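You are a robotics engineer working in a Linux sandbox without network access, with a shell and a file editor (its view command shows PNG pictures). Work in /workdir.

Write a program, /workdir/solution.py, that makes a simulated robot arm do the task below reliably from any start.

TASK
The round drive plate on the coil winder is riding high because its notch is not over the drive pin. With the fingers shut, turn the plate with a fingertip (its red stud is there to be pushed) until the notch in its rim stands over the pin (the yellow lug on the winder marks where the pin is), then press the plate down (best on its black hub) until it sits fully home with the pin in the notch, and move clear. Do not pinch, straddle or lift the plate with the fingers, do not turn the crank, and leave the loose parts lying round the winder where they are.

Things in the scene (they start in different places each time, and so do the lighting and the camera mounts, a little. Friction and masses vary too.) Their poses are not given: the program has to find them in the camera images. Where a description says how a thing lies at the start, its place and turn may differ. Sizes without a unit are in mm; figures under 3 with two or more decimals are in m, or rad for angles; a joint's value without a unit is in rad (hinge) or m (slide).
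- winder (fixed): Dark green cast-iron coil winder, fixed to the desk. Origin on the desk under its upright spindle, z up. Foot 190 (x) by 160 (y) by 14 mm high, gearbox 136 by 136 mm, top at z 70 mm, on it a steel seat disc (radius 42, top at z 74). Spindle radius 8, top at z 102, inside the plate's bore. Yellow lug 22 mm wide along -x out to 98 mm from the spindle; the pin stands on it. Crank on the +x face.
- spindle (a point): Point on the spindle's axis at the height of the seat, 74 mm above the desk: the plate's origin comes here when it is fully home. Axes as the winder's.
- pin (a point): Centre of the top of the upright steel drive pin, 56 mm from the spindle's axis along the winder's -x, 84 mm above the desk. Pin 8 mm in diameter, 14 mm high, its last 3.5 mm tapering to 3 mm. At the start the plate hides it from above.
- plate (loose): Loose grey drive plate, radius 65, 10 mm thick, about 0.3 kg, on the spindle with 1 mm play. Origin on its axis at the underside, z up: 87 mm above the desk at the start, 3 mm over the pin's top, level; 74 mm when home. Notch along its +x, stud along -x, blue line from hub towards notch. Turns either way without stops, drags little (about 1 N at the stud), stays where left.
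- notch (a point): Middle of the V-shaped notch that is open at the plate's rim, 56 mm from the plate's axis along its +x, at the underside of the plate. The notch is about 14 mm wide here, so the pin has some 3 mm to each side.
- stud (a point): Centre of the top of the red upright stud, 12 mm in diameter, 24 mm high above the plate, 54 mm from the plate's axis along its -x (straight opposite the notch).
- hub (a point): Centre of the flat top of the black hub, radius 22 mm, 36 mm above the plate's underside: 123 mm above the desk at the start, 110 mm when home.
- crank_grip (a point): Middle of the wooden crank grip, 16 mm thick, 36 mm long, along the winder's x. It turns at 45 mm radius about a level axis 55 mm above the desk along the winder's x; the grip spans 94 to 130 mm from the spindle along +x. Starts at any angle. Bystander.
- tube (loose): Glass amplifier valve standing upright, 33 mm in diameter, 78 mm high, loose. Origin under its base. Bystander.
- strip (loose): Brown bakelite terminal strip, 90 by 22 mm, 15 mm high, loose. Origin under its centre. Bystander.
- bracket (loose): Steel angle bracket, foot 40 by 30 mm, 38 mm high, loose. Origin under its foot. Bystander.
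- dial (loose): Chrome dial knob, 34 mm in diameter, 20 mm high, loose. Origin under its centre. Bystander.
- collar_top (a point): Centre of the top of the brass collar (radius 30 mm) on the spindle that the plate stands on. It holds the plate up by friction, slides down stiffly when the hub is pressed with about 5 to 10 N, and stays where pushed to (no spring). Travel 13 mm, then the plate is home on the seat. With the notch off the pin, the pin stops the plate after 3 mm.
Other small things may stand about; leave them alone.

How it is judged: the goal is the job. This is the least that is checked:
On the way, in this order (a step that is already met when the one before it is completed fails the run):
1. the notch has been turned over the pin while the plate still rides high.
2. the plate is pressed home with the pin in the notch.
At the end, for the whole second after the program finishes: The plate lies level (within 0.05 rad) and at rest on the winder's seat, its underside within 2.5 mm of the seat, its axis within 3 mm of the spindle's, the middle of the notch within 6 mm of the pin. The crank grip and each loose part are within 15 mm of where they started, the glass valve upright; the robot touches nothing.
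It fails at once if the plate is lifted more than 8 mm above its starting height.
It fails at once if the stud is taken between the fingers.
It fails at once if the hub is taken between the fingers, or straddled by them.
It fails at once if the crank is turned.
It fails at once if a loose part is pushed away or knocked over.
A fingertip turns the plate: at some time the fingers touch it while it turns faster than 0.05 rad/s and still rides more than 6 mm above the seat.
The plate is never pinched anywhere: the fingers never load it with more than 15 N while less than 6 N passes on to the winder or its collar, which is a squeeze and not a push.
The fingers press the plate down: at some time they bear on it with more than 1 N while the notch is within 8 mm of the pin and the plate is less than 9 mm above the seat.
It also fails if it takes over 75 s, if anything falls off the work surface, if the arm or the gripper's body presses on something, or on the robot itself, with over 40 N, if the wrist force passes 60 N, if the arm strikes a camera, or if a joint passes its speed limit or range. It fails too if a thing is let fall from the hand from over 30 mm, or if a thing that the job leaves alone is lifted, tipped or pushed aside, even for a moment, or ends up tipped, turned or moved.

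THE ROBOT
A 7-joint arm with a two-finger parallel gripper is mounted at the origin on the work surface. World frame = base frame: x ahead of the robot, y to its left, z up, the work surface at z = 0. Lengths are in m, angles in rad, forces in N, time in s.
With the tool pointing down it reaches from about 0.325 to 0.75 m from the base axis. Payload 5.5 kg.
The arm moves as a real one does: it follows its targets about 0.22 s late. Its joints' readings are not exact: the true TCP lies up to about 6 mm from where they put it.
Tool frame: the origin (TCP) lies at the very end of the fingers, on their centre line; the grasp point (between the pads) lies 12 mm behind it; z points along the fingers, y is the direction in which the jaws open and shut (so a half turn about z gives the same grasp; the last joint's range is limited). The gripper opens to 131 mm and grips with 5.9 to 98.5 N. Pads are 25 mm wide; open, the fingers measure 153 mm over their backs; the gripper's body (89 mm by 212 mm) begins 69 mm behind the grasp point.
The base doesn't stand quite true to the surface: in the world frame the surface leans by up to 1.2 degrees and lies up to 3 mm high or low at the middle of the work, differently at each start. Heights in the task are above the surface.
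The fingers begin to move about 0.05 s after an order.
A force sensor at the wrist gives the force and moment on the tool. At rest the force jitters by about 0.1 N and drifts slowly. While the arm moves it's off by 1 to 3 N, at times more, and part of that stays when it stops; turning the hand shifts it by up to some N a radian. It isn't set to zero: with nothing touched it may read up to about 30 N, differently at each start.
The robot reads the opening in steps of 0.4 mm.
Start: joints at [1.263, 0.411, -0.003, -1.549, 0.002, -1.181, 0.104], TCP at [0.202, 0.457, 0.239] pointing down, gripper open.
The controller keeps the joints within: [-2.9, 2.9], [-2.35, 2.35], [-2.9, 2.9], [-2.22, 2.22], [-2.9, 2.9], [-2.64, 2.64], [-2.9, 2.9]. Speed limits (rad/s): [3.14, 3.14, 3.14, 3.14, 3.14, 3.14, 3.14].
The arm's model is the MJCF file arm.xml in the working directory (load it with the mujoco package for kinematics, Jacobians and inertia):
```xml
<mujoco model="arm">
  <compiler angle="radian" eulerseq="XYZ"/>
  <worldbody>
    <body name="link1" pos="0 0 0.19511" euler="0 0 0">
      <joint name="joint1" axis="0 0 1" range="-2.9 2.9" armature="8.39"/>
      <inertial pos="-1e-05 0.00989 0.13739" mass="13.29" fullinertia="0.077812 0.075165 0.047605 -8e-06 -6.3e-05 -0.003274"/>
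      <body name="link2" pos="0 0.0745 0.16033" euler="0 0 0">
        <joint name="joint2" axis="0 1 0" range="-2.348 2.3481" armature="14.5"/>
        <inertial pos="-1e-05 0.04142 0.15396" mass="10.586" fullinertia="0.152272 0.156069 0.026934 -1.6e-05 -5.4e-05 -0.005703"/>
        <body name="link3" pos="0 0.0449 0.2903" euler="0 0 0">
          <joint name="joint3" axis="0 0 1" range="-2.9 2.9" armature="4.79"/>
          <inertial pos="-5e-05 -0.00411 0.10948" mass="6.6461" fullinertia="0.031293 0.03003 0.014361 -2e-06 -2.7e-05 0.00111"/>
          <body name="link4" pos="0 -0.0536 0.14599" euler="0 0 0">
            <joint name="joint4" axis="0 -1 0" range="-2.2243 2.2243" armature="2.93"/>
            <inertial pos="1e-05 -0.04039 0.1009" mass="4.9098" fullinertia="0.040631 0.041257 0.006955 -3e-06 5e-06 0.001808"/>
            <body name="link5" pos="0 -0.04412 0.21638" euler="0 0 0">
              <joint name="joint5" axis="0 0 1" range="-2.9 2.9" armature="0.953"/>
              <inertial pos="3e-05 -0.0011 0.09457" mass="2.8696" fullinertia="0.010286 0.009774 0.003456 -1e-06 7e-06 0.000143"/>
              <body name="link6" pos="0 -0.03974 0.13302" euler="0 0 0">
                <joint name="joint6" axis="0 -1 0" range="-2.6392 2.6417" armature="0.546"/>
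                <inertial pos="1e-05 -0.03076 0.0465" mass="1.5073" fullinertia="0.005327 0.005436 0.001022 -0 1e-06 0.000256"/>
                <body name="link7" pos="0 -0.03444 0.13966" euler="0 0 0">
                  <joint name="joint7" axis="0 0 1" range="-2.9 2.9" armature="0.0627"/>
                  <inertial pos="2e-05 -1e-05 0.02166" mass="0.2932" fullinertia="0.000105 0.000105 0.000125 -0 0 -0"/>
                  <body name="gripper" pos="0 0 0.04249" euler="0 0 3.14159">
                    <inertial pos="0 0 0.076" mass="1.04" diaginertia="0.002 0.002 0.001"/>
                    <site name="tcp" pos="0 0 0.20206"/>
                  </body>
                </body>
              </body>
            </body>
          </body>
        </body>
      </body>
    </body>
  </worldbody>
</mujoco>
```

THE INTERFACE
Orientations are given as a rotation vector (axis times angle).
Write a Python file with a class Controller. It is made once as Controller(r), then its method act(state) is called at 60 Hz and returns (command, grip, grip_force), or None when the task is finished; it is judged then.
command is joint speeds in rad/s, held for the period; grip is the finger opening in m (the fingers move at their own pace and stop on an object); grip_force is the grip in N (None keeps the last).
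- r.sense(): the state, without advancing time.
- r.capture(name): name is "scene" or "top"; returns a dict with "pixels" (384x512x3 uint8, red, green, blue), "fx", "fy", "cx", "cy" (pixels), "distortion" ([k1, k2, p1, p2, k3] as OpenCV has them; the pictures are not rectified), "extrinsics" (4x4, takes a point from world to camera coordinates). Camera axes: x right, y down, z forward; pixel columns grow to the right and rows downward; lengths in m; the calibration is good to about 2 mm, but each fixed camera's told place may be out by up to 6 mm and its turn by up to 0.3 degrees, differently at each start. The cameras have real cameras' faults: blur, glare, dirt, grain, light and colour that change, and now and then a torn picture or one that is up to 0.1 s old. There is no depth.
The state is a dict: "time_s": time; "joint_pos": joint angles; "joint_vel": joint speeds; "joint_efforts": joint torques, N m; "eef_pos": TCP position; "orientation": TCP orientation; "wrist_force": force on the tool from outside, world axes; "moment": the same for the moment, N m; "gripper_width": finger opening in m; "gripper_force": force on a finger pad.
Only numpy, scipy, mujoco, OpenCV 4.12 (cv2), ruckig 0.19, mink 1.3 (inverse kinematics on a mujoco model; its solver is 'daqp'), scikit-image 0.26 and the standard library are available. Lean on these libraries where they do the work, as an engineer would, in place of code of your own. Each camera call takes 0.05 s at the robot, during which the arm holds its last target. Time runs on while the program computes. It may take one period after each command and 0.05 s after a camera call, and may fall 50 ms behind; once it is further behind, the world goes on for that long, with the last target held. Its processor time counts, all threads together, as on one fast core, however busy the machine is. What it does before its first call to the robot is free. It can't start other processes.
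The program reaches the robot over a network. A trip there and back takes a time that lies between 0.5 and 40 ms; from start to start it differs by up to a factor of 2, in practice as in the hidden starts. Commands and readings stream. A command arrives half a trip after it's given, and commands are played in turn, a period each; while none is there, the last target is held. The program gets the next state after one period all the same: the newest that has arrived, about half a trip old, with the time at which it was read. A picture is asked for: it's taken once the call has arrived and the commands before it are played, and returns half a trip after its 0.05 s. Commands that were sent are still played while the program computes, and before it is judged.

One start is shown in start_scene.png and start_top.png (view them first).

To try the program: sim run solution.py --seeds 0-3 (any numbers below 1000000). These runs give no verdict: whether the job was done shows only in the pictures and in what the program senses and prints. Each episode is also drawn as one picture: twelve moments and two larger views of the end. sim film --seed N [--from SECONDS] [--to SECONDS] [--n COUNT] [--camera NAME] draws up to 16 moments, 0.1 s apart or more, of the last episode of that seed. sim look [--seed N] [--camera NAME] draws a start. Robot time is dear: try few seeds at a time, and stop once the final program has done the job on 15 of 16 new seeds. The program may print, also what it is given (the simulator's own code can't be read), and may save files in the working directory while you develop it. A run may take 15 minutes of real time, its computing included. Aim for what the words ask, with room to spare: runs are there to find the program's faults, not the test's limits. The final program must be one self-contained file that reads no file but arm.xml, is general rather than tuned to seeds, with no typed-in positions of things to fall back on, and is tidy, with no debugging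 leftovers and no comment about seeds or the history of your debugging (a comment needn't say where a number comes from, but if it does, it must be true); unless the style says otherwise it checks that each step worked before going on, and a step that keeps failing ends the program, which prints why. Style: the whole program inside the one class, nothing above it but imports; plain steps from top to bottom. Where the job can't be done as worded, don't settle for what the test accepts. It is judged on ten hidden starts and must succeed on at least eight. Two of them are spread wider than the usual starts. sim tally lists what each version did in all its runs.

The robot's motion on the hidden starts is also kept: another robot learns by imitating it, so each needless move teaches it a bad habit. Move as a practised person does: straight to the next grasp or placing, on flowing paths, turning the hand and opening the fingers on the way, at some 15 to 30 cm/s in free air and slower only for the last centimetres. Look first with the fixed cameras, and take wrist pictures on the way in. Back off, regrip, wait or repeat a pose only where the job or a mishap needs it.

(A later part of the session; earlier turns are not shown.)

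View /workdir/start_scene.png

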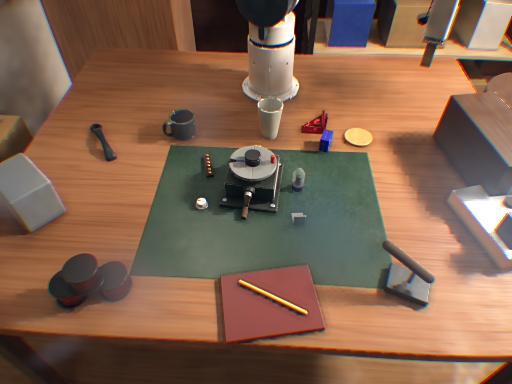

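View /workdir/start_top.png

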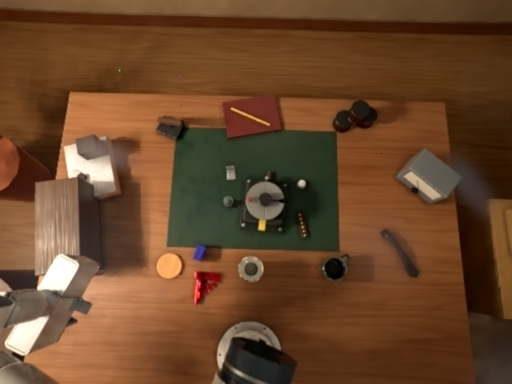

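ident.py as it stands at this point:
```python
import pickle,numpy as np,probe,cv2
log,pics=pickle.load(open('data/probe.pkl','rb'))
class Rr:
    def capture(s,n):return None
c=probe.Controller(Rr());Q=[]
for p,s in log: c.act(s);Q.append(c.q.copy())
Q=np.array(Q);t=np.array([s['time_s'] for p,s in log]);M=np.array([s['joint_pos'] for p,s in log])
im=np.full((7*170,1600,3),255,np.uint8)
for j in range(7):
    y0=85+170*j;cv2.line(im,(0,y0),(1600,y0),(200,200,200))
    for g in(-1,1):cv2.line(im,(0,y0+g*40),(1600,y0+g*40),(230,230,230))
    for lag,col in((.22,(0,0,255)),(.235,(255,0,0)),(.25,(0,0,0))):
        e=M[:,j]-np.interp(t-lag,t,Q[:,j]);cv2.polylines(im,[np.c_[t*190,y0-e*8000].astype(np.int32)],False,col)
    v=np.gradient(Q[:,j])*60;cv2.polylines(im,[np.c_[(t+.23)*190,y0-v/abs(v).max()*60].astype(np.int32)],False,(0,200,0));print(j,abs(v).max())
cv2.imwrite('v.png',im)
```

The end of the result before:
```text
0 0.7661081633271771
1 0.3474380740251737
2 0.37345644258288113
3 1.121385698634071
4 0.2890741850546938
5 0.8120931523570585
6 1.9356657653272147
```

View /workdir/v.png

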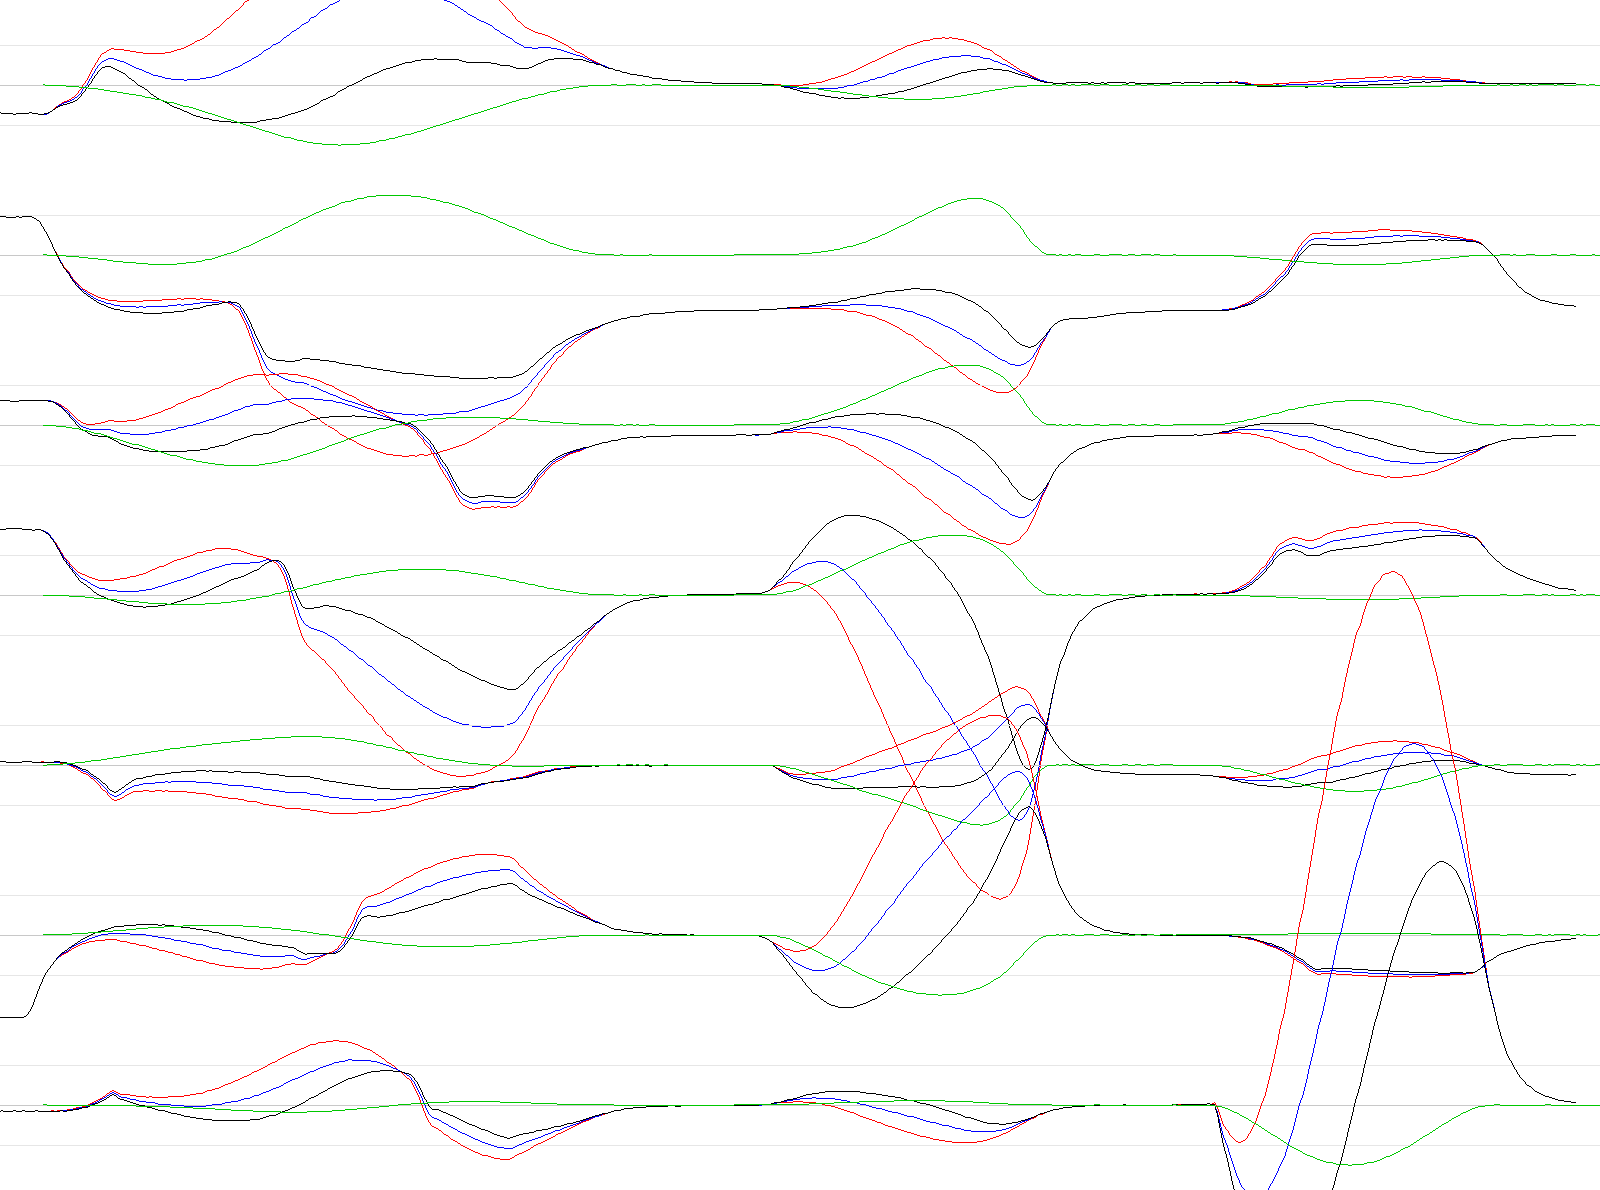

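```bash
cd /workdir; cat >> ident.py <<'E'
V=np.array([s['joint_vel'] for p,s in log])
print(t[:8], np.unique(np.diff(t).round(4)))
for j in range(7):
    best=[]
    for d in np.arange(0,.2,.005):
        T=np.interp(t-d,t,Q[:,j]);A=np.c_[V[:,j],np.gradient(V[:,j])*60,np.tanh(V[:,j]/.02),np.ones(len(t))]
        x,r,*_=np.linalg.lstsq(A[20:],(T-M[:,j])[20:],rcond=None);best.append((np.sqrt(r[0]/len(t)),d,x))
    print(j,min(best,key=lambda b:b[0]))
im[:]=255
for j in range(7):
    y0=85+170*j;cv2.line(im,(0,y0),(1600,y0),(200,200,200))
    for g in(-1,1):cv2.line(im,(0,y0+g*40),(1600,y0+g*40),(230,230,230))
    for d,col in((.07,(0,0,255)),(.09,(255,0,0)),(.11,(0,0,0))):
        e=M[:,j]+(.245-d)*V[:,j]-np.interp(t-d,t,Q[:,j])+(.007 if j==1 else 0);cv2.polylines(im,[np.c_[t*190,y0-e*8000].astype(np.int32)],False,col)
    v=np.gradient(Q[:,j])*60;cv2.polylines(im,[np.c_[(t)*190,y0-v/abs(v).max()*60].astype(np.int32)],False,(0,200,0))
cv2.imwrite('v.png',im)
E
python3 ident.py
```

View /workdir/v.png

```text
0 0.7661081633271771
1 0.3474380740251737
2 0.37345644258288113
3 1.121385698634071
4 0.2890741850546938
5 0.8120931523570585
6 1.9356657653272147
[0.     0.0083 0.025  0.0417 0.0583 0.075  0.0917 0.1083] [0.0083 0.0166 0.0167 0.175 ]
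0 (np.float64(0.0008607068751391614), np.float64(0.155), array([ 9.41667934e-02,  7.19447544e-05, -1.51852870e-04, -3.95695115e-04]))
1 (np.float64(0.003176345131678973), np.float64(0.195), array([ 0.06763978, -0.00020371,  0.0026776 ,  0.00577275]))
2 (np.float64(0.001820063002716157), np.float64(0.195), array([ 0.05014382, -0.0038586 ,  0.0014304 ,  0.00177597]))
3 (np.float64(0.002854046406090208), np.float64(0.195), array([ 5.31685488e-02, -4.45219219e-03,  3.88824090e-03, -1.02071651e-05]))
4 (np.float64(0.0007205886384132582), np.float64(0.14), array([ 0.11240963, -0.00021685,  0.00013722,  0.0012335 ]))
5 (np.float64(0.002033100453217142), np.float64(0.195), array([ 5.19540514e-02, -5.23987577e-03,  2.41866933e-03, -5.18008355e-06]))
6 (np.float64(0.0012234365707183405), np.float64(0.13), array([ 0.12368595, -0.00013243,  0.00019456,  0.00027276]))
```

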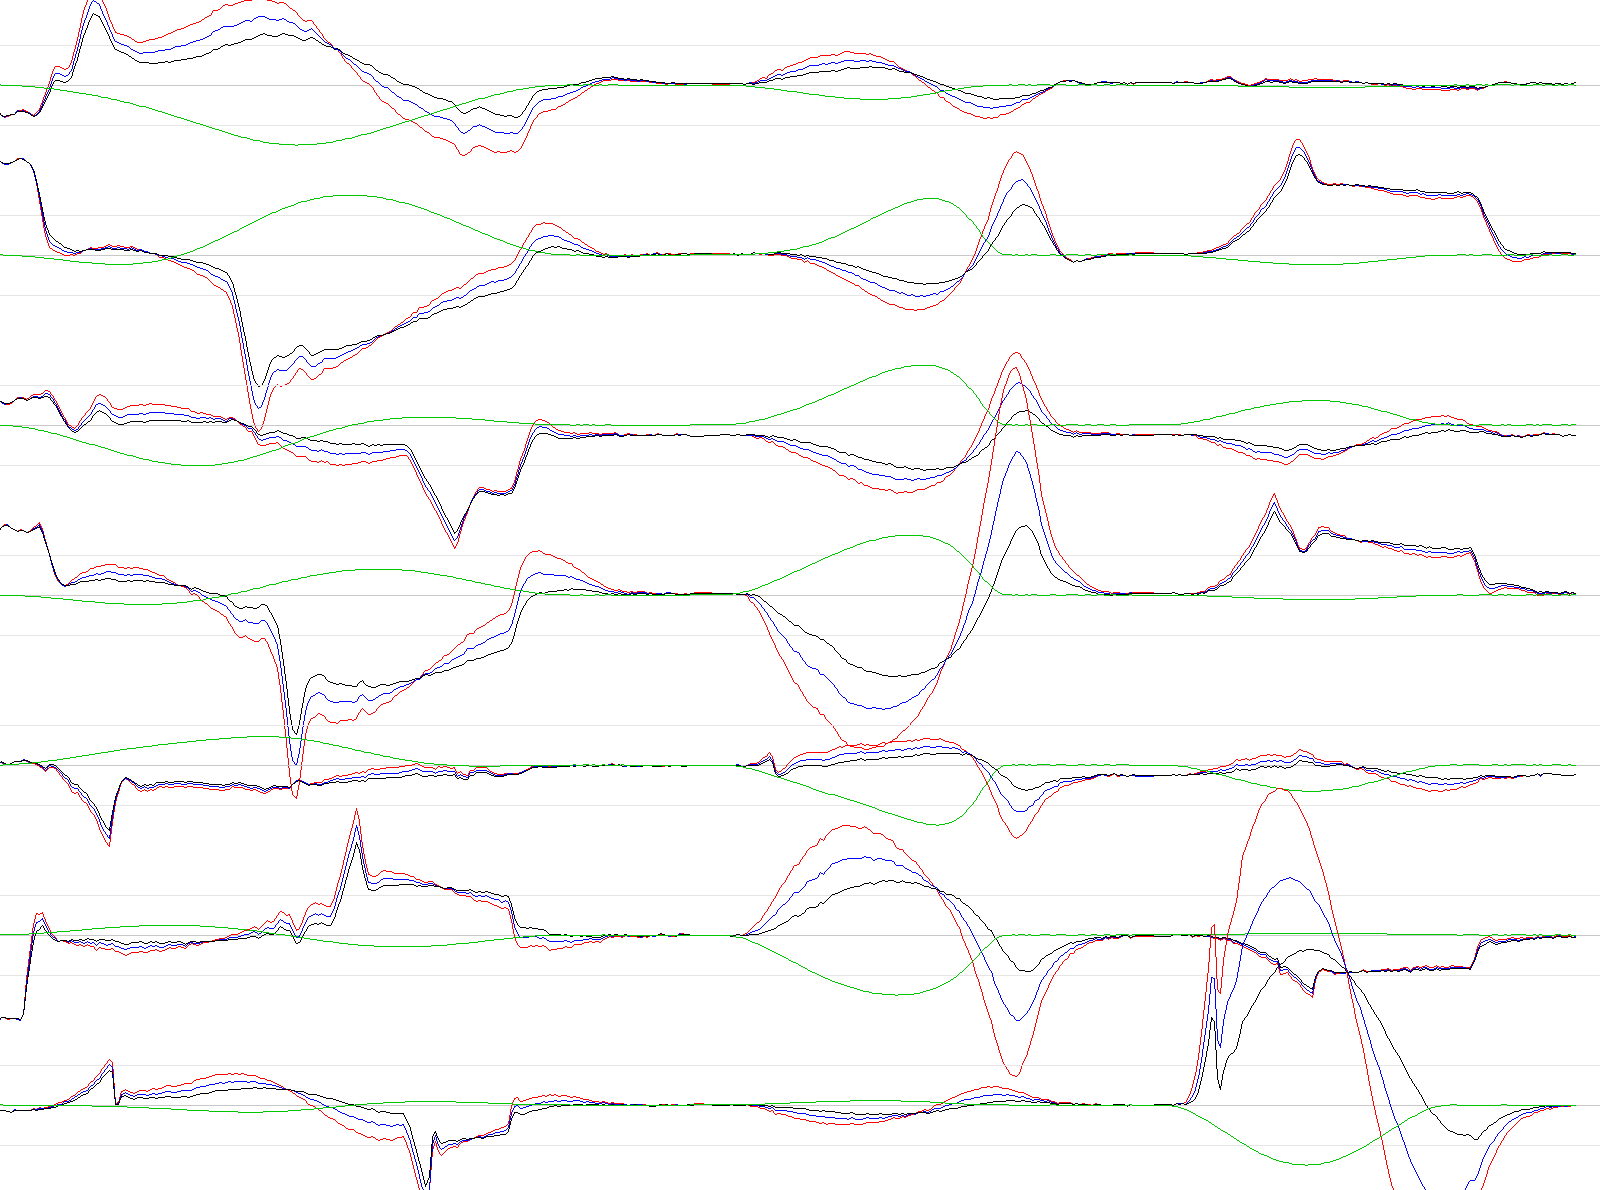

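```bash
cd /workdir; cat > solution.py <<'E'
from collections import deque

import cv2
import mink
import mujoco
import numpy as np
from scipy.ndimage import convolve1d, gaussian_filter1d
from scipy.optimize import least_squares
from scipy.spatial import ConvexHull
from scipy.special import expit


class Controller:
    """Turns the winder's drive plate by its stud until the notch is over the pin, then presses it home.

    A hand pose is (x, y, z, yaw) with the fingers shut and pointing down.
    A bearing is an angle about the spindle, counted from the world's x axis.
    """

    DT = 1 / 60

    # The parts. Heights are above the desk, with the plate riding high.
    PLATE_R, PLATE_TOP, PLATE_THICK = 0.065, 0.097, 0.010
    HUB_R, HUB_HEIGHT = 0.022, 0.026
    STUD_R, STUD_ORBIT, STUD_HEIGHT = 0.006, 0.054, 0.024
    NOTCH_ORBIT = 0.056
    LUG_TOP, LUG_END, LUG_HALF = 0.070, 0.098, 0.011
    TRAVEL = 0.013

    # The robot.
    GRIP_FORCE = 15.0
    FINGER_HALF = 0.009  # half the shut fingers' thickness where they meet the stud
    WRIST_RANGE = 2.8
    LOST_MOTION = np.array([6, 8, 7, 7, 2, 5, 4]) * 1e-3  # rad lost to friction when a joint reverses

    # The plan.
    PUSH_HEIGHT = 0.011  # fingertip over the plate while it pushes the stud
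    CLEAR_HEIGHT = 0.044  # fingertip over the plate while it crosses the stud or the hub
    RUN_UP = 0.28  # rad behind the stud where the fingertip comes down
    STOP_SHORT = 0.22  # rad before the goal where the turn is measured
    ALIGNED = 0.035  # rad between notch and pin that count as lined up (2 mm)
    BUMP_FORCE, HOME_FORCE, BLOCKED_FORCE = 9.0, 16.0, 24.0

    def __init__(self, r):
        self.robot = r
        model = mujoco.MjModel.from_xml_path("arm.xml")
        self.arm = mink.Configuration(model)
        self.hand_task = mink.FrameTask("tcp", "site", position_cost=1.0, orientation_cost=0.5)
        self.elbow_task = mink.PostureTask(model, cost=[0, 0, 0.3, 0, 0, 0, 0])
        self.forces = deque(maxlen=20)
        self.slack = np.zeros(7)
        self.lead = np.zeros(7)
        self.steps = self.run()

    def act(self, state):
        self.state = state
        self.forces.append(np.array(state["wrist_force"]))
        try:
            return next(self.steps), 0.0, self.GRIP_FORCE
        except StopIteration:
            return None

    # ------------------------------------------------------------------ the job

    def run(self):
        try:
            self.find_winder()
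            self.take_over_arm()
            for _ in range(3):
                yield from self.turn_plate()
                felt_home = yield from self.press_plate()
                yield from self.move_clear()
                if self.check_home(felt_home):
                    print("Done: the plate is home with the pin in the notch.")
                    return
            raise RuntimeError("the plate does not go home when pressed")
        except RuntimeError as why:
            print(f"Gave up: {why}.")
            if self.state["eef_pos"][2] < self.PLATE_TOP + 1.5 * self.CLEAR_HEIGHT:
                yield from self.move_clear()

    def find_winder(self):
        """Step 1: find the spindle and the bearings of the stud and the pin with both cameras."""
        for _ in range(4):
            top, scene = self.photograph("top"), self.photograph("scene")
            guess = self.search_desk(top)
            if guess is None:
                continue
            from_top, stud, self.pin = self.fit_plate(top, *guess)
            centre = self.search_disc(scene, from_top[:2], (0.03, 0.03))[0]
            from_scene, scene_stud, _ = self.fit_plate(scene, centre, stud)
            if np.linalg.norm(from_top - from_scene) < 0.035 and abs(self.wrap(stud - scene_stud)) < 0.12:
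                break
        else:
            raise RuntimeError("the two cameras do not show the same plate and lug")
        self.centre = self.triangulate([(top, from_top), (scene, from_scene)])
        self.seen_centre = from_scene
        self.view_bearing = self.bearing(self.eye(scene) - from_scene)
        self.stud = stud
        self.miss = self.wrap(self.pin + np.pi - stud)
        self.sunk = 0.0
        self.touched = False

    def take_over_arm(self):
        """Start the commanded path from where the arm has come to rest."""
        joints = np.array(self.robot.sense()["joint_pos"])
        self.arm.update(joints)
        self.elbow_task.set_target(joints)
        hand = self.arm.get_transform_frame_to_world("tcp", "site")
        self.pose = np.r_[hand.translation(), joints[0] - joints[6]]

    def turn_plate(self):
        """Step 2: sweep the stud most of the way, measure, and push it the rest."""
        height, run_up = self.PUSH_HEIGHT, self.RUN_UP
        for _ in range(4):
            if abs(self.miss) < self.ALIGNED:
                return
            way = np.sign(self.miss)
            goal = self.view_bearing + self.wrap(self.stud + self.miss - self.view_bearing)
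            first = goal - self.miss - way * run_up
            last = goal - way * self.STOP_SHORT * (0.3 if self.touched else 1.0)
            sweep = self.plan_sweep(first, last, way, height)
            if (yield from self.follow(self.plan_approach(sweep[0][0]) + sweep, self.bumped)):
                print("The fingertip bumped into something; coming in again.")
                on_stud = self.state["eef_pos"][2] - self.level(height) > 0.006
                height, run_up = (height, run_up + 0.15) if on_stud else (height + 0.004, run_up)
                self.pose_after_bump = np.r_[self.state["eef_pos"][:2], self.level(self.CLEAR_HEIGHT), self.pose[3]]
                yield from self.follow([(self.pose_after_bump, 0.25)], blend=0.15)
            elif (yield from self.finish_turn(last, way)):
                continue
            else:
                print("The fingertip lost the stud; coming in again.")
                height -= 0.003
            yield from self.move_clear()
            if not self.measure_turn():
                raise RuntimeError("the stud cannot be seen")
        if abs(self.miss) >= self.ALIGNED:
            raise RuntimeError("the notch could not be brought over the pin")

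    def finish_turn(self, pushed_to, way):
        """Push on by what the camera says is missing. False if the stud is not at the fingertip."""
        for _ in range(6):
            yield from self.settle()
            if not self.measure_turn(pushed_to):
                return False
            ahead = self.wrap(self.stud - pushed_to)
            if abs(ahead) > 0.4:
                return False
            if way * self.miss < self.ALIGNED:
                # Where the stud really met the fingertip tells where the spindle is for the arm.
                self.centre[:2] += self.STUD_ORBIT * (self.unit(pushed_to) - self.unit(self.stud))
                self.touched = True
                return True
            step = self.STUD_ORBIT * (self.unit(self.stud + self.miss) - self.unit(self.stud))
            pushed_to += self.miss
            if (yield from self.follow([(self.pose + np.r_[step, 0, 0], 0.03)], self.bumped)):
                return False
        return False

    def press_plate(self):
        """Step 3: press on the hub until it stops. True if it went down by its whole travel."""
        def over_hub(height):
            return np.r_[self.centre[:2], self.level(height), self.pose[3]]

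        free, contact, travel = [], None, 0.0

        def stopped():
            nonlocal contact, travel
            z, force = self.state["eef_pos"][2], self.forces[-1][2]
            if np.linalg.norm(self.state["eef_pos"][:2] - self.centre[:2]) > 0.012 and not free:
                return self.bumped()
            if len(free) < 12 or z > self.level(self.HUB_HEIGHT + 0.011):
                free.append(force)
                return self.bumped()
            load = force - np.median(free[-12:])
            if load < 3.0 or contact is None:
                contact = z
            travel = contact - z + self.sunk
            return load > (self.HOME_FORCE if travel > 0.8 * self.TRAVEL else self.BLOCKED_FORCE)

        path = self.plan_lift() + [(over_hub(self.CLEAR_HEIGHT), 0.15),
                                   (over_hub(self.HUB_HEIGHT + 0.009), 0.05),
                                   (over_hub(self.HUB_HEIGHT - self.TRAVEL - 0.020), 0.012)]
        return (yield from self.follow(path, stopped)) and travel > 0.8 * self.TRAVEL

    def move_clear(self):
        """Step 4: rise straight up, far enough for the scene camera to see the whole plate."""
        above = np.r_[self.pose[:2], self.centre[2] + 0.10, self.pose[3]]
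        yield from self.follow([(above, 0.15)], blend=0.2)
        yield from self.settle()

    def check_home(self, felt_home):
        """Step 5: see how far the plate has gone down, and set that beside what the wrist felt."""
        picture = self.photograph("scene")
        centre = self.search_disc(picture, self.seen_centre[:2], (0.03, 0.03))[0]
        centre = self.fit_plate(picture, centre, self.stud)[0]
        eye = self.eye(picture)
        farther = np.linalg.norm((self.seen_centre - eye)[:2]) / np.linalg.norm((centre - eye)[:2])
        self.sunk = np.clip((farther - 1) * (eye[2] - centre[2]), 0, self.TRAVEL)
        if self.sunk > (0.6 if felt_home else 0.85) * self.TRAVEL:
            return True
        print(f"The plate went down only {1000 * self.sunk:.0f} mm.")
        if not self.measure_turn():
            raise RuntimeError("the stud cannot be seen")
        return False

    # ------------------------------------------------------------------ paths: lists of (pose, speed)

    def plan_sweep(self, first, last, way, height):
        """The arc on which the back of a finger carries the stud between two bearings."""
        # At the end the hand is turned a little, so that it does not hide the stud from the scene camera.
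        radial = last + way * self.STOP_SHORT / 2
        open_view = self.view_bearing + way * np.clip(way * (radial - self.view_bearing), -0.5, -0.05)
        yaws = np.array([first + way * self.RUN_UP, radial + np.clip(open_view - radial, -0.4, 0.4)])

        # Either finger will do: take the one that suits the last joint's range.
        base = np.array([self.bearing(self.centre[:2] + self.STUD_ORBIT * self.unit(b)) for b in (first, last)])
        flip = min((0.0, np.pi, -np.pi),
                   key=lambda f: max(np.abs(yaws + f - base).max(), self.WRIST_RANGE + 0.25))
        yaws = np.clip(yaws + flip, base - self.WRIST_RANGE, base + self.WRIST_RANGE)

        path = []
        for bearing, yaw in zip(np.linspace(first, last, 40), np.linspace(*yaws, 40)):
            behind = (self.STUD_R + self.FINGER_HALF) * self.unit(yaw - flip - way * np.pi / 2)
            tip = self.centre[:2] + self.STUD_ORBIT * self.unit(bearing) + behind
            path.append((np.r_[tip, self.level(height), yaw], 0.065))
        return path

    def plan_approach(self, pose):
        """Across to above a pose, curving down towards it."""
        path = self.plan_lift()
        above = np.r_[pose[:2], self.level(self.CLEAR_HEIGHT), pose[3]]
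        back = self.pose[:2] - pose[:2]
        if np.linalg.norm(back) > 0.15:
            path.append((above + np.r_[0.025 * back / np.linalg.norm(back), 0.03, 0], 0.28))
        return path + [(above, 0.14)]

    def plan_lift(self):
        """Away from the stud and up, if the fingertip is down beside it."""
        if self.pose[2] > self.level(self.STUD_HEIGHT):
            return []
        away = self.unit(self.bearing(self.pose[:2] - self.centre[:2] - self.STUD_ORBIT * self.unit(self.stud)))
        off = self.pose + np.r_[0.004 * away, 0.006, 0]
        return [(off, 0.06), (np.r_[off[:2], self.level(self.CLEAR_HEIGHT), off[3]], 0.12)]

    def level(self, height):
        """World z of a height above the plate's top face."""
        return self.centre[2] - self.sunk + height

    # ------------------------------------------------------------------ motion

    def follow(self, path, stop=None, blend=0.45):
        """Run through a path with its corners rounded over `blend` seconds. True if `stop` cut it short."""
        poses = np.array([self.pose] + [pose for pose, _ in path])
        legs = np.diff(poses, axis=0)
        spans = np.maximum(np.linalg.norm(legs[:, :3], axis=1) / [speed for _, speed in path],
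                           np.abs(legs[:, 3]) / 1.8)
        times = np.r_[0, np.cumsum(spans + 1e-6)]
        clock = np.arange(-blend / 2, times[-1] + blend / 2 + self.DT, self.DT)
        track = np.column_stack([np.interp(clock, times, column) for column in poses.T])
        window = np.hanning(2 * int(blend / 2 / self.DT) + 1)
        for pose in convolve1d(track, window / window.sum(), axis=0, mode="nearest")[2:]:
            if stop is not None and stop():
                return True
            yield self.joint_speeds(pose)
        return False

    def joint_speeds(self, pose):
        """The command that takes the arm's target to a pose in one period."""
        self.pose = pose
        down = mink.SO3.from_rpy_radians(np.pi, 0.0, pose[3])
        self.hand_task.set_target(mink.SE3.from_rotation_and_translation(down, pose[:3]))
        speeds = mink.solve_ik(self.arm, [self.hand_task, self.elbow_task], self.DT, "daqp", damping=1e-5)
        speeds /= max(1.0, np.abs(speeds).max() / 2.4)
        self.arm.integrate_inplace(speeds, self.DT)

        # Lead a reversing joint by what friction takes; at low speed the arm's own servo takes over.
        slack = np.clip(self.slack + np.clip(4 * speeds, -0.1, 0.1) * self.DT,
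                        -self.LOST_MOTION / 2, self.LOST_MOTION / 2)
        change = slack - self.slack
        if np.abs(speeds).max() < 0.27:
            change -= self.lead * self.DT / 0.2
        self.slack = slack
        self.lead += change
        return speeds + change / self.DT

    def settle(self):
        """Let the arm catch up with its target."""
        for tick in range(45):
            if tick >= 12 and np.linalg.norm(self.state["eef_pos"] - self.pose[:3]) < 0.0008:
                return
            yield self.joint_speeds(self.pose)

    def bumped(self):
        """A sudden force while the fingertip is down among the parts."""
        forces = np.array(self.forces)
        jump = np.linalg.norm(forces[-2:].mean(axis=0) - forces[:8].mean(axis=0))
        return self.state["eef_pos"][2] < self.level(self.CLEAR_HEIGHT) and jump > self.BUMP_FORCE

    # ------------------------------------------------------------------ vision

    def photograph(self, camera):
        """The median of three frames, which sheds grain and torn frames."""
        frames = [self.robot.capture(camera) for _ in range(3)]
        a, b, c = (frame["pixels"] for frame in frames)
        median = np.maximum(np.minimum(a, b), np.minimum(np.maximum(a, b), c))
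        picture = dict(frames[-1], pixels=median.astype(np.float32))
        picture["lens"] = np.array([[picture["fx"], 0, picture["cx"]], [0, picture["fy"], picture["cy"]], [0, 0, 1]])
        return picture

    def search_desk(self, picture):
        """Rough plate centre, stud bearing and lug bearing from anywhere in reach, or None."""
        centre, match = self.search_disc(picture, (0.54, 0.0), (0.27, 0.39))
        if match < 0.5:
            return None
        bearings = np.radians(np.arange(0, 360, 2))
        stud = self.ring(picture, centre, bearings, (0.051, 0.054, 0.057), 0.8 * self.STUD_HEIGHT)
        notch = self.ring(picture, centre, bearings + np.pi, (0.051, 0.055, 0.059), 0.0)
        lug = self.ring(picture, centre, bearings, (0.078, 0.084, 0.090), self.LUG_TOP - self.PLATE_TOP)
        stud_score = gaussian_filter1d(stud @ [2, -1, -1] - notch.mean(axis=1), 2, mode="wrap")
        lug_score = gaussian_filter1d(lug @ [1, 1, -1.3], 2, mode="wrap")
        if lug_score.max() - np.median(lug_score) < 15:
            return None
        return centre, bearings[stud_score.argmax()], bearings[lug_score.argmax()]

    def search_disc(self, picture, middle, reach):
        """Best match for a light disc with a dark hub, in a plan view made at the plate's height."""
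        def grid(half_x, half_y):
            cells = [np.arange(-round(half / cell), round(half / cell) + 1) * cell for half in (half_x, half_y)]
            return np.stack(np.meshgrid(*cells, indexing="ij"), axis=-1)

        cell, border = 0.003, 0.075
        places = grid(reach[0] + border, reach[1] + border) + middle
        plan = self.sample(picture, places, self.PLATE_TOP).min(axis=-1)
        sight = np.r_[middle, self.PLATE_TOP] - self.eye(picture)
        hub = -sight[:2] / sight[2] * self.HUB_HEIGHT / 2
        offsets = grid(border, border)
        disc = (np.linalg.norm(offsets, axis=-1) < self.PLATE_R) & (np.linalg.norm(offsets - hub, axis=-1) > self.HUB_R)
        scores = cv2.matchTemplate(plan, cv2.GaussianBlur(disc.astype(np.float32), (0, 0), 1), cv2.TM_CCOEFF_NORMED)
        row, column = np.add(np.unravel_index(scores.argmax(), scores.shape), len(disc) // 2)
        return np.r_[places[row, column], self.PLATE_TOP], scores.max()

    def measure_turn(self, pushed_to=None):
        """Update the stud's bearing and the turn still missing. False if the stud is not in sight."""
        picture = self.photograph("scene")
        spindle = self.seen_centre - [0, 0, self.sunk]
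        bearings = np.radians(np.arange(0, 360, 2))
        red, green, blue = self.ring(picture, spindle, bearings, (0.050, 0.054, 0.058), self.STUD_HEIGHT / 2).T
        redness = gaussian_filter1d(red - green - np.abs(green - blue), 1.5, mode="wrap")
        if redness.max() - np.median(redness) < 12:
            return False
        stud = bearings[redness.argmax()]
        hand = np.r_[self.state["eef_pos"], self.pose[3]]
        if pushed_to is not None:
            hand[:3] += self.seen_centre - self.centre
            hand[:2] += self.STUD_ORBIT * (self.unit(stud) - self.unit(pushed_to))
        centre, self.stud, _ = self.fit_plate(picture, spindle, stud, hand=hand)
        notch = centre[:2] - self.NOTCH_ORBIT * self.unit(self.stud)
        self.miss = self.wrap(self.pin - self.bearing(notch - spindle[:2]))
        return True

    def fit_plate(self, picture, centre, stud, lug=None, hand=None):
        """Refine the plate's centre and the stud's and lug's bearings by matching a drawing to the picture.

        The parts' colours are solved for along with their places, so the lighting need not be known.
        """
        middle = np.round(self.project(picture, centre)).astype(int)
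        pixels = np.mgrid[-45:46, -45:46].reshape(2, -1).T + middle
        pixels = pixels[((pixels >= 0) & (pixels < picture["pixels"].shape[1::-1])).all(axis=1)]
        spots, slopes = self.sight_lines(picture, pixels, centre)
        keep = np.abs(spots - slopes * self.PLATE_THICK / 2) < self.PLATE_R + 0.013
        if lug is not None:
            keep |= self.lug_outline(spots, slopes, lug) < 0.008
        if hand is not None:
            body = self.hand_edges(picture, hand, [(0.02, 0.05, 0.062), (0.05, 0.115, 0.10), (0.05, 0.115, 0.30)])
            fingers = self.hand_edges(picture, hand, [(0.0125, 0.008, 0.0), (0.0125, 0.013, 0.07)])
            keep &= (pixels @ body[:, :2].T + body[:, 2]).max(axis=1) > 0
        if keep.sum() < 200:
            raise RuntimeError("the plate is hidden from the camera")
        pixels, spots, slopes = pixels[keep], spots[keep], slopes[keep]

        # Shadows change brightness more than hue, so brightness counts less.
        colours = picture["pixels"][pixels[:, 1], pixels[:, 0]].astype(float)
        colours -= 0.5 * colours.mean(axis=1, keepdims=True)
        sectors = np.linspace(-np.pi, np.pi, 16, endpoint=False)[:, None]
        backdrop = np.maximum(0, 1 - np.abs(self.wrap(np.angle(spots) - sectors)) * 8 / np.pi)
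        pixel_size = np.linalg.norm(centre - self.eye(picture)) / picture["fx"]

        def mismatch(change, weights):
            shift, turn, lug_turn, blur = 0.001 * complex(*change[:2]), *(0.02 * change[2:4]), change[4]
            outlines = self.plate_outlines(spots - shift, slopes, stud + turn)
            if lug is not None:
                outlines.insert(0, self.lug_outline(spots - shift, slopes, lug + lug_turn))
            if hand is not None:
                outlines.append(pixel_size * (fingers[:, :2] @ (pixels - change[5:]).T + fingers[:, 2:]).max(axis=0))
            layers, uncovered = [], 1.0
            for outline in reversed(outlines):
                layers.append(uncovered * expit(-outline / (0.4 * pixel_size * np.exp(0.2 * blur))))
                uncovered = uncovered - layers[-1]
            layers = np.vstack([layers, backdrop * uncovered]) * weights
            seen = colours * weights[:, None]
            palette = np.linalg.solve(layers @ layers.T + 1e-3 * np.eye(len(layers)), layers @ seen)
            return layers.T @ palette - seen

        change, weights = np.zeros(7), np.ones(len(pixels))
        for _ in range(2):
            change = least_squares(lambda c: np.r_[mismatch(c, weights).ravel(), 3 * c], change,
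                                   ftol=2e-3, max_nfev=8, x_scale=3.0).x
            errors = np.linalg.norm(mismatch(change, weights), axis=1) / weights
            weights = 1 / np.sqrt(1 + (errors / (2.5 * np.median(errors) + 1)) ** 2)
        return (centre + np.r_[0.001 * change[:2], 0], stud + 0.02 * change[2],
                None if lug is None else lug + 0.02 * change[3])

    def plate_outlines(self, spots, slopes, stud):
        """How far each sight line passes outside each part of the plate, from the rearmost part forwards."""
        to_plate = -np.exp(-1j * stud)
        spots, slopes = spots * to_plate, slopes * to_plate

        def notched_disc(height):
            at = spots + slopes * height
            notch = np.maximum(np.abs(at.imag) - 0.007 - 0.27 * (at.real - self.NOTCH_ORBIT), 0.045 - at.real)
            return np.maximum(np.abs(at) - self.PLATE_R, -notch)

        def post(foot, radius, top):
            nearest = np.clip(((foot - spots) * slopes.conj()).real / (np.abs(slopes) ** 2 + 1e-9), 0, top)
            return np.abs(spots + slopes * nearest - foot) - radius

        face = notched_disc(0.0)
        edge = np.minimum(face, notched_disc(-self.PLATE_THICK))
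        line = np.maximum(np.abs(spots.imag) - 0.002, np.abs(spots.real - 0.033) - 0.012)
        return [edge, face, line, post(0.0, self.HUB_R, self.HUB_HEIGHT),
                np.abs(spots + slopes * self.HUB_HEIGHT) - self.HUB_R,
                post(-self.STUD_ORBIT, self.STUD_R, self.STUD_HEIGHT)]

    def lug_outline(self, spots, slopes, lug):
        """How far each sight line passes outside the yellow lug."""
        at = (spots + slopes * (self.LUG_TOP - 0.003 - self.PLATE_TOP)) * np.exp(-1j * lug)
        return np.maximum(np.abs(at.imag) - self.LUG_HALF, np.maximum(at.real - self.LUG_END, 0.045 - at.real))

    def hand_edges(self, picture, hand, sections):
        """Edge lines in the picture of a piece of the hand, given as (half x, half y, height) sections."""
        along, across = self.unit(hand[3]), self.unit(hand[3] + np.pi / 2)
        corners = [hand[:3] + np.r_[i * x * along + j * y * across, z]
                   for x, y, z in sections for i in (-1, 1) for j in (-1, 1)]
        return ConvexHull(self.project(picture, np.array(corners))).equations

    def triangulate(self, sightings):
        """The point nearest to both cameras' sight lines, drawn towards the plate's stated height."""
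        matrix = np.diag([0.0, 0.0, 3.0])
        vector = matrix @ [0, 0, self.PLATE_TOP]
        for picture, point in sightings:
            sight = point - self.eye(picture)
            across = np.eye(3) - np.outer(sight, sight) / (sight @ sight)
            matrix += across
            vector += across @ point
        return np.linalg.solve(matrix, vector)

    # ------------------------------------------------------------------ geometry

    def ring(self, picture, centre, bearings, radii, height):
        """Mean colour at each bearing, on circles at a height above a centre."""
        places = centre[:2] + np.multiply.outer(radii, self.unit(bearings))
        return self.sample(picture, places, centre[2] + height).mean(axis=0)

    def sample(self, picture, places, z):
        """Colours at a grid of (x, y) places at one height."""
        pixels = self.project(picture, np.insert(places, 2, z, axis=-1)).astype(np.float32)
        return cv2.remap(picture["pixels"], pixels, None, cv2.INTER_LINEAR, borderMode=cv2.BORDER_REPLICATE)

    def sight_lines(self, picture, pixels, origin):
        """Where pixels' sight lines cross the origin's level, and their drift per unit height, as x + iy."""
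        flat = cv2.undistortPoints(pixels[:, None].astype(float), picture["lens"], picture["distortion"])[:, 0]
        rays = np.insert(flat, 2, 1.0, axis=1) @ picture["extrinsics"][:3, :3]
        slopes = (rays[:, 0] + 1j * rays[:, 1]) / rays[:, 2]
        eye = self.eye(picture) - origin
        return complex(*eye[:2]) - slopes * eye[2], slopes

    @staticmethod
    def project(picture, points):
        seen = points.reshape(-1, 3) @ picture["extrinsics"][:3, :3].T + picture["extrinsics"][:3, 3]
        pixels = cv2.projectPoints(seen, np.zeros(3), np.zeros(3), picture["lens"], picture["distortion"])[0]
        return pixels.reshape(*points.shape[:-1], 2)

    @staticmethod
    def eye(picture):
        return np.linalg.inv(picture["extrinsics"])[:3, 3]

    @staticmethod
    def unit(angle):
        return np.stack([np.cos(angle), np.sin(angle)], axis=-1)

    @staticmethod
    def bearing(vector):
        return np.arctan2(vector[1], vector[0])

    @staticmethod
    def wrap(angle):
        return (angle + np.pi) % (2 * np.pi) - np.pi
E
cat > off.py <<'E'
import os;os.environ['OPENBLAS_NUM_THREADS']='1'
import pickle,glob,time,numpy as np,cv2
from solution import Controller as C
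np.set_printoptions(precision=4,suppress=True,linewidth=150)
def draw(c,p,cen,stud,lug=None,S=6,H=40):
    u,v=np.round(c.project(p,cen)).astype(int)
    im=cv2.resize(p['pixels'][v-H:v+H,u-H:u+H,::-1].astype(np.uint8),None,fx=S,fy=S,interpolation=cv2.INTER_CUBIC)
    def pl(xy,z):
        q=(c.project(p,np.insert(np.array(xy),2,z,axis=1))-[u-H,v-H]+.5)*S-.5
        cv2.polylines(im,[(q*16).astype(np.int32)],True,(0,255,0),1,cv2.LINE_AA,4)
    U=c.unit(np.linspace(0,6.283,50))
    pl(cen[:2]+.065*U,cen[2]);pl(cen[:2]+.022*U,cen[2]+.026)
    for h in(0,.024):pl(cen[:2]+.054*c.unit(stud)+.006*U,cen[2]+h)
    f=lambda a,P:[cen[:2]+x*c.unit(a)+y*c.unit(a+np.pi/2) for x,y in P]
    pl(f(stud+np.pi,[(.064,.0092),(.045,.004),(.045,-.004),(.064,-.0092)]),cen[2])
    if lug is not None:
        pl(f(lug,[(.07,.011),(.098,.011),(.098,-.011),(.07,-.011)]),.07);pl(f(lug,[(.095,.08),(.095,-.08),(-.095,-.08),(-.095,.08)]),.014)
    return im
if __name__=='__main__':
  ims=[]
  class D(C):
    def fit_plate(s,p,*a,**k):
        t=time.time();o=super().fit_plate(p,*a,**k);print('  ',a,'->',o[0],np.degrees(o[1]).round(2),o[2] and np.degrees(o[2]).round(2),round(time.time()-t,3));ims.append(draw(s,p,*o));return o
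  for f in sorted(glob.glob('data/g_*.pkl')):
    d=pickle.load(open(f,'rb'))
    class R:
        i=0
        def capture(s,n): s.i+=1;return d[n][s.i%4]
    c=D(R());t=time.time();c.find_winder();print(c.centre,time.time()-t)
  p=c.photograph('top')
  for i in range(2,14):
    p['pixels']=cv2.imread(f'pics/look_{i}.png')[...,::-1].astype(np.float32)
    print(c.search_disc(p,(.54,0),(.27,.39))[1],end='');c.fit_plate(p,*c.search_desk(p))
  cv2.imwrite('v.png',np.vstack([np.hstack(ims[i:i+4]) for i in range(0,20,4)]))
E
python3 off.py
```

View /workdir/v.png

```text
   (array([ 0.534, -0.036,  0.097]), np.float64(3.7699111843077517), np.float64(2.652900463031381)) -> [ 0.5348 -0.0378  0.097 ] 217.13 151.78 0.028
   (array([ 0.5198, -0.0378,  0.097 ]), np.float64(3.789689738537378)) -> [ 0.5184 -0.0397  0.097 ] 218.17 None 0.025
[ 0.5295 -0.0385  0.0989] 0.09589362144470215
   (array([ 0.573, -0.177,  0.097]), np.float64(1.5707963267948966), np.float64(3.246312408709453)) -> [ 0.5725 -0.1791  0.097 ] 89.84 184.45 0.03
   (array([ 0.5785, -0.1731,  0.097 ]), np.float64(1.5679585188313356)) -> [ 0.578  -0.1743  0.097 ] 88.41 None 0.028
[ 0.5741 -0.1771  0.0963] 0.08581161499023438
   (array([0.495, 0.036, 0.097]), np.float64(3.141592653589793), np.float64(3.595378259108319)) -> [0.495  0.0358 0.097 ] 180.41 205.41 0.025
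   (array([0.51  , 0.0268, 0.097 ]), np.float64(3.1487264860280715)) -> [0.5045 0.0269 0.097 ] 180.47 None 0.038
[0.4976 0.0315 0.096 ] 0.09260082244873047
   (array([ 0.579, -0.141,  0.097]), np.float64(0.5585053606381855), np.float64(2.7576202181510405)) -> [ 0.5783 -0.1426  0.097 ] 31.6 155.99 0.023
   (array([ 0.5783, -0.1366,  0.097 ]), np.float64(0.5516073731754676)) -> [ 0.5772 -0.1377  0.097 ] 31.08 None 0.03
[ 0.5777 -0.1401  0.0971] 0.08135318756103516
0.8658662   (array([ 0.525, -0.123,  0.097]), np.float64(4.363323129985824), np.float64(2.652900463031381)) -> [ 0.524  -0.1222  0.097 ] 248.48 151.87 0.026
0.7274503   (array([0.603, 0.063, 0.097]), np.float64(0.7330382858376184), np.float64(2.548180707911721)) -> [0.6027 0.0622 0.097 ] 41.14 144.55 0.025
0.75236   (array([0.624, 0.087, 0.097]), np.float64(0.9075712110370514), np.float64(2.792526803190927)) -> [0.625  0.0858 0.097 ] 52.04 159.83 0.026
0.7951759   (array([0.546, 0.09 , 0.097]), np.float64(0.3490658503988659), np.float64(2.792526803190927)) -> [0.5444 0.091  0.097 ] 21.53 160.75 0.027
0.85398   (array([0.534, 0.048, 0.097]), np.float64(4.4331363000655974), np.float64(3.351032163829113)) -> [0.5337 0.049  0.097 ] 253.72 193.63 0.026
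0.78795284   (array([0.546, 0.099, 0.097]), np.float64(1.8151424220741028), np.float64(2.548180707911721)) -> [0.5459 0.0985 0.097 ] 103.85 145.41 0.027
0.82499075   (array([0.534, 0.012, 0.097]), np.float64(4.537856055185257), np.float64(2.792526803190927)) -> [0.5353 0.0111 0.097 ] 259.01 160.0 0.026
0.86798036   (array([ 0.507, -0.135,  0.097]), np.float64(3.420845333908886), np.float64(2.8623399732707004)) -> [ 0.5082 -0.1355  0.097 ] 197.13 164.42 0.026
0.7669479   (array([0.597, 0.054, 0.097]), np.float64(2.897246558310587), np.float64(2.5132741228718345)) -> [0.5979 0.0529 0.097 ] 166.22 142.6 0.025
0.85322726   (array([0.552, 0.015, 0.097]), np.float64(2.827433388230814), np.float64(2.6179938779914944)) -> [0.5516 0.0145 0.097 ] 162.09 150.06 0.026
0.763136   (array([0.489, 0.096, 0.097]), np.float64(5.619960191421741), np.float64(3.246312408709453)) -> [0.4871 0.0943 0.097 ] 320.48 184.36 0.027
0.85451126   (array([0.567, 0.051, 0.097]), np.float64(0.9075712110370514), np.float64(2.827433388230814)) -> [0.5666 0.0492 0.097 ] 50.99 159.69 0.029
```

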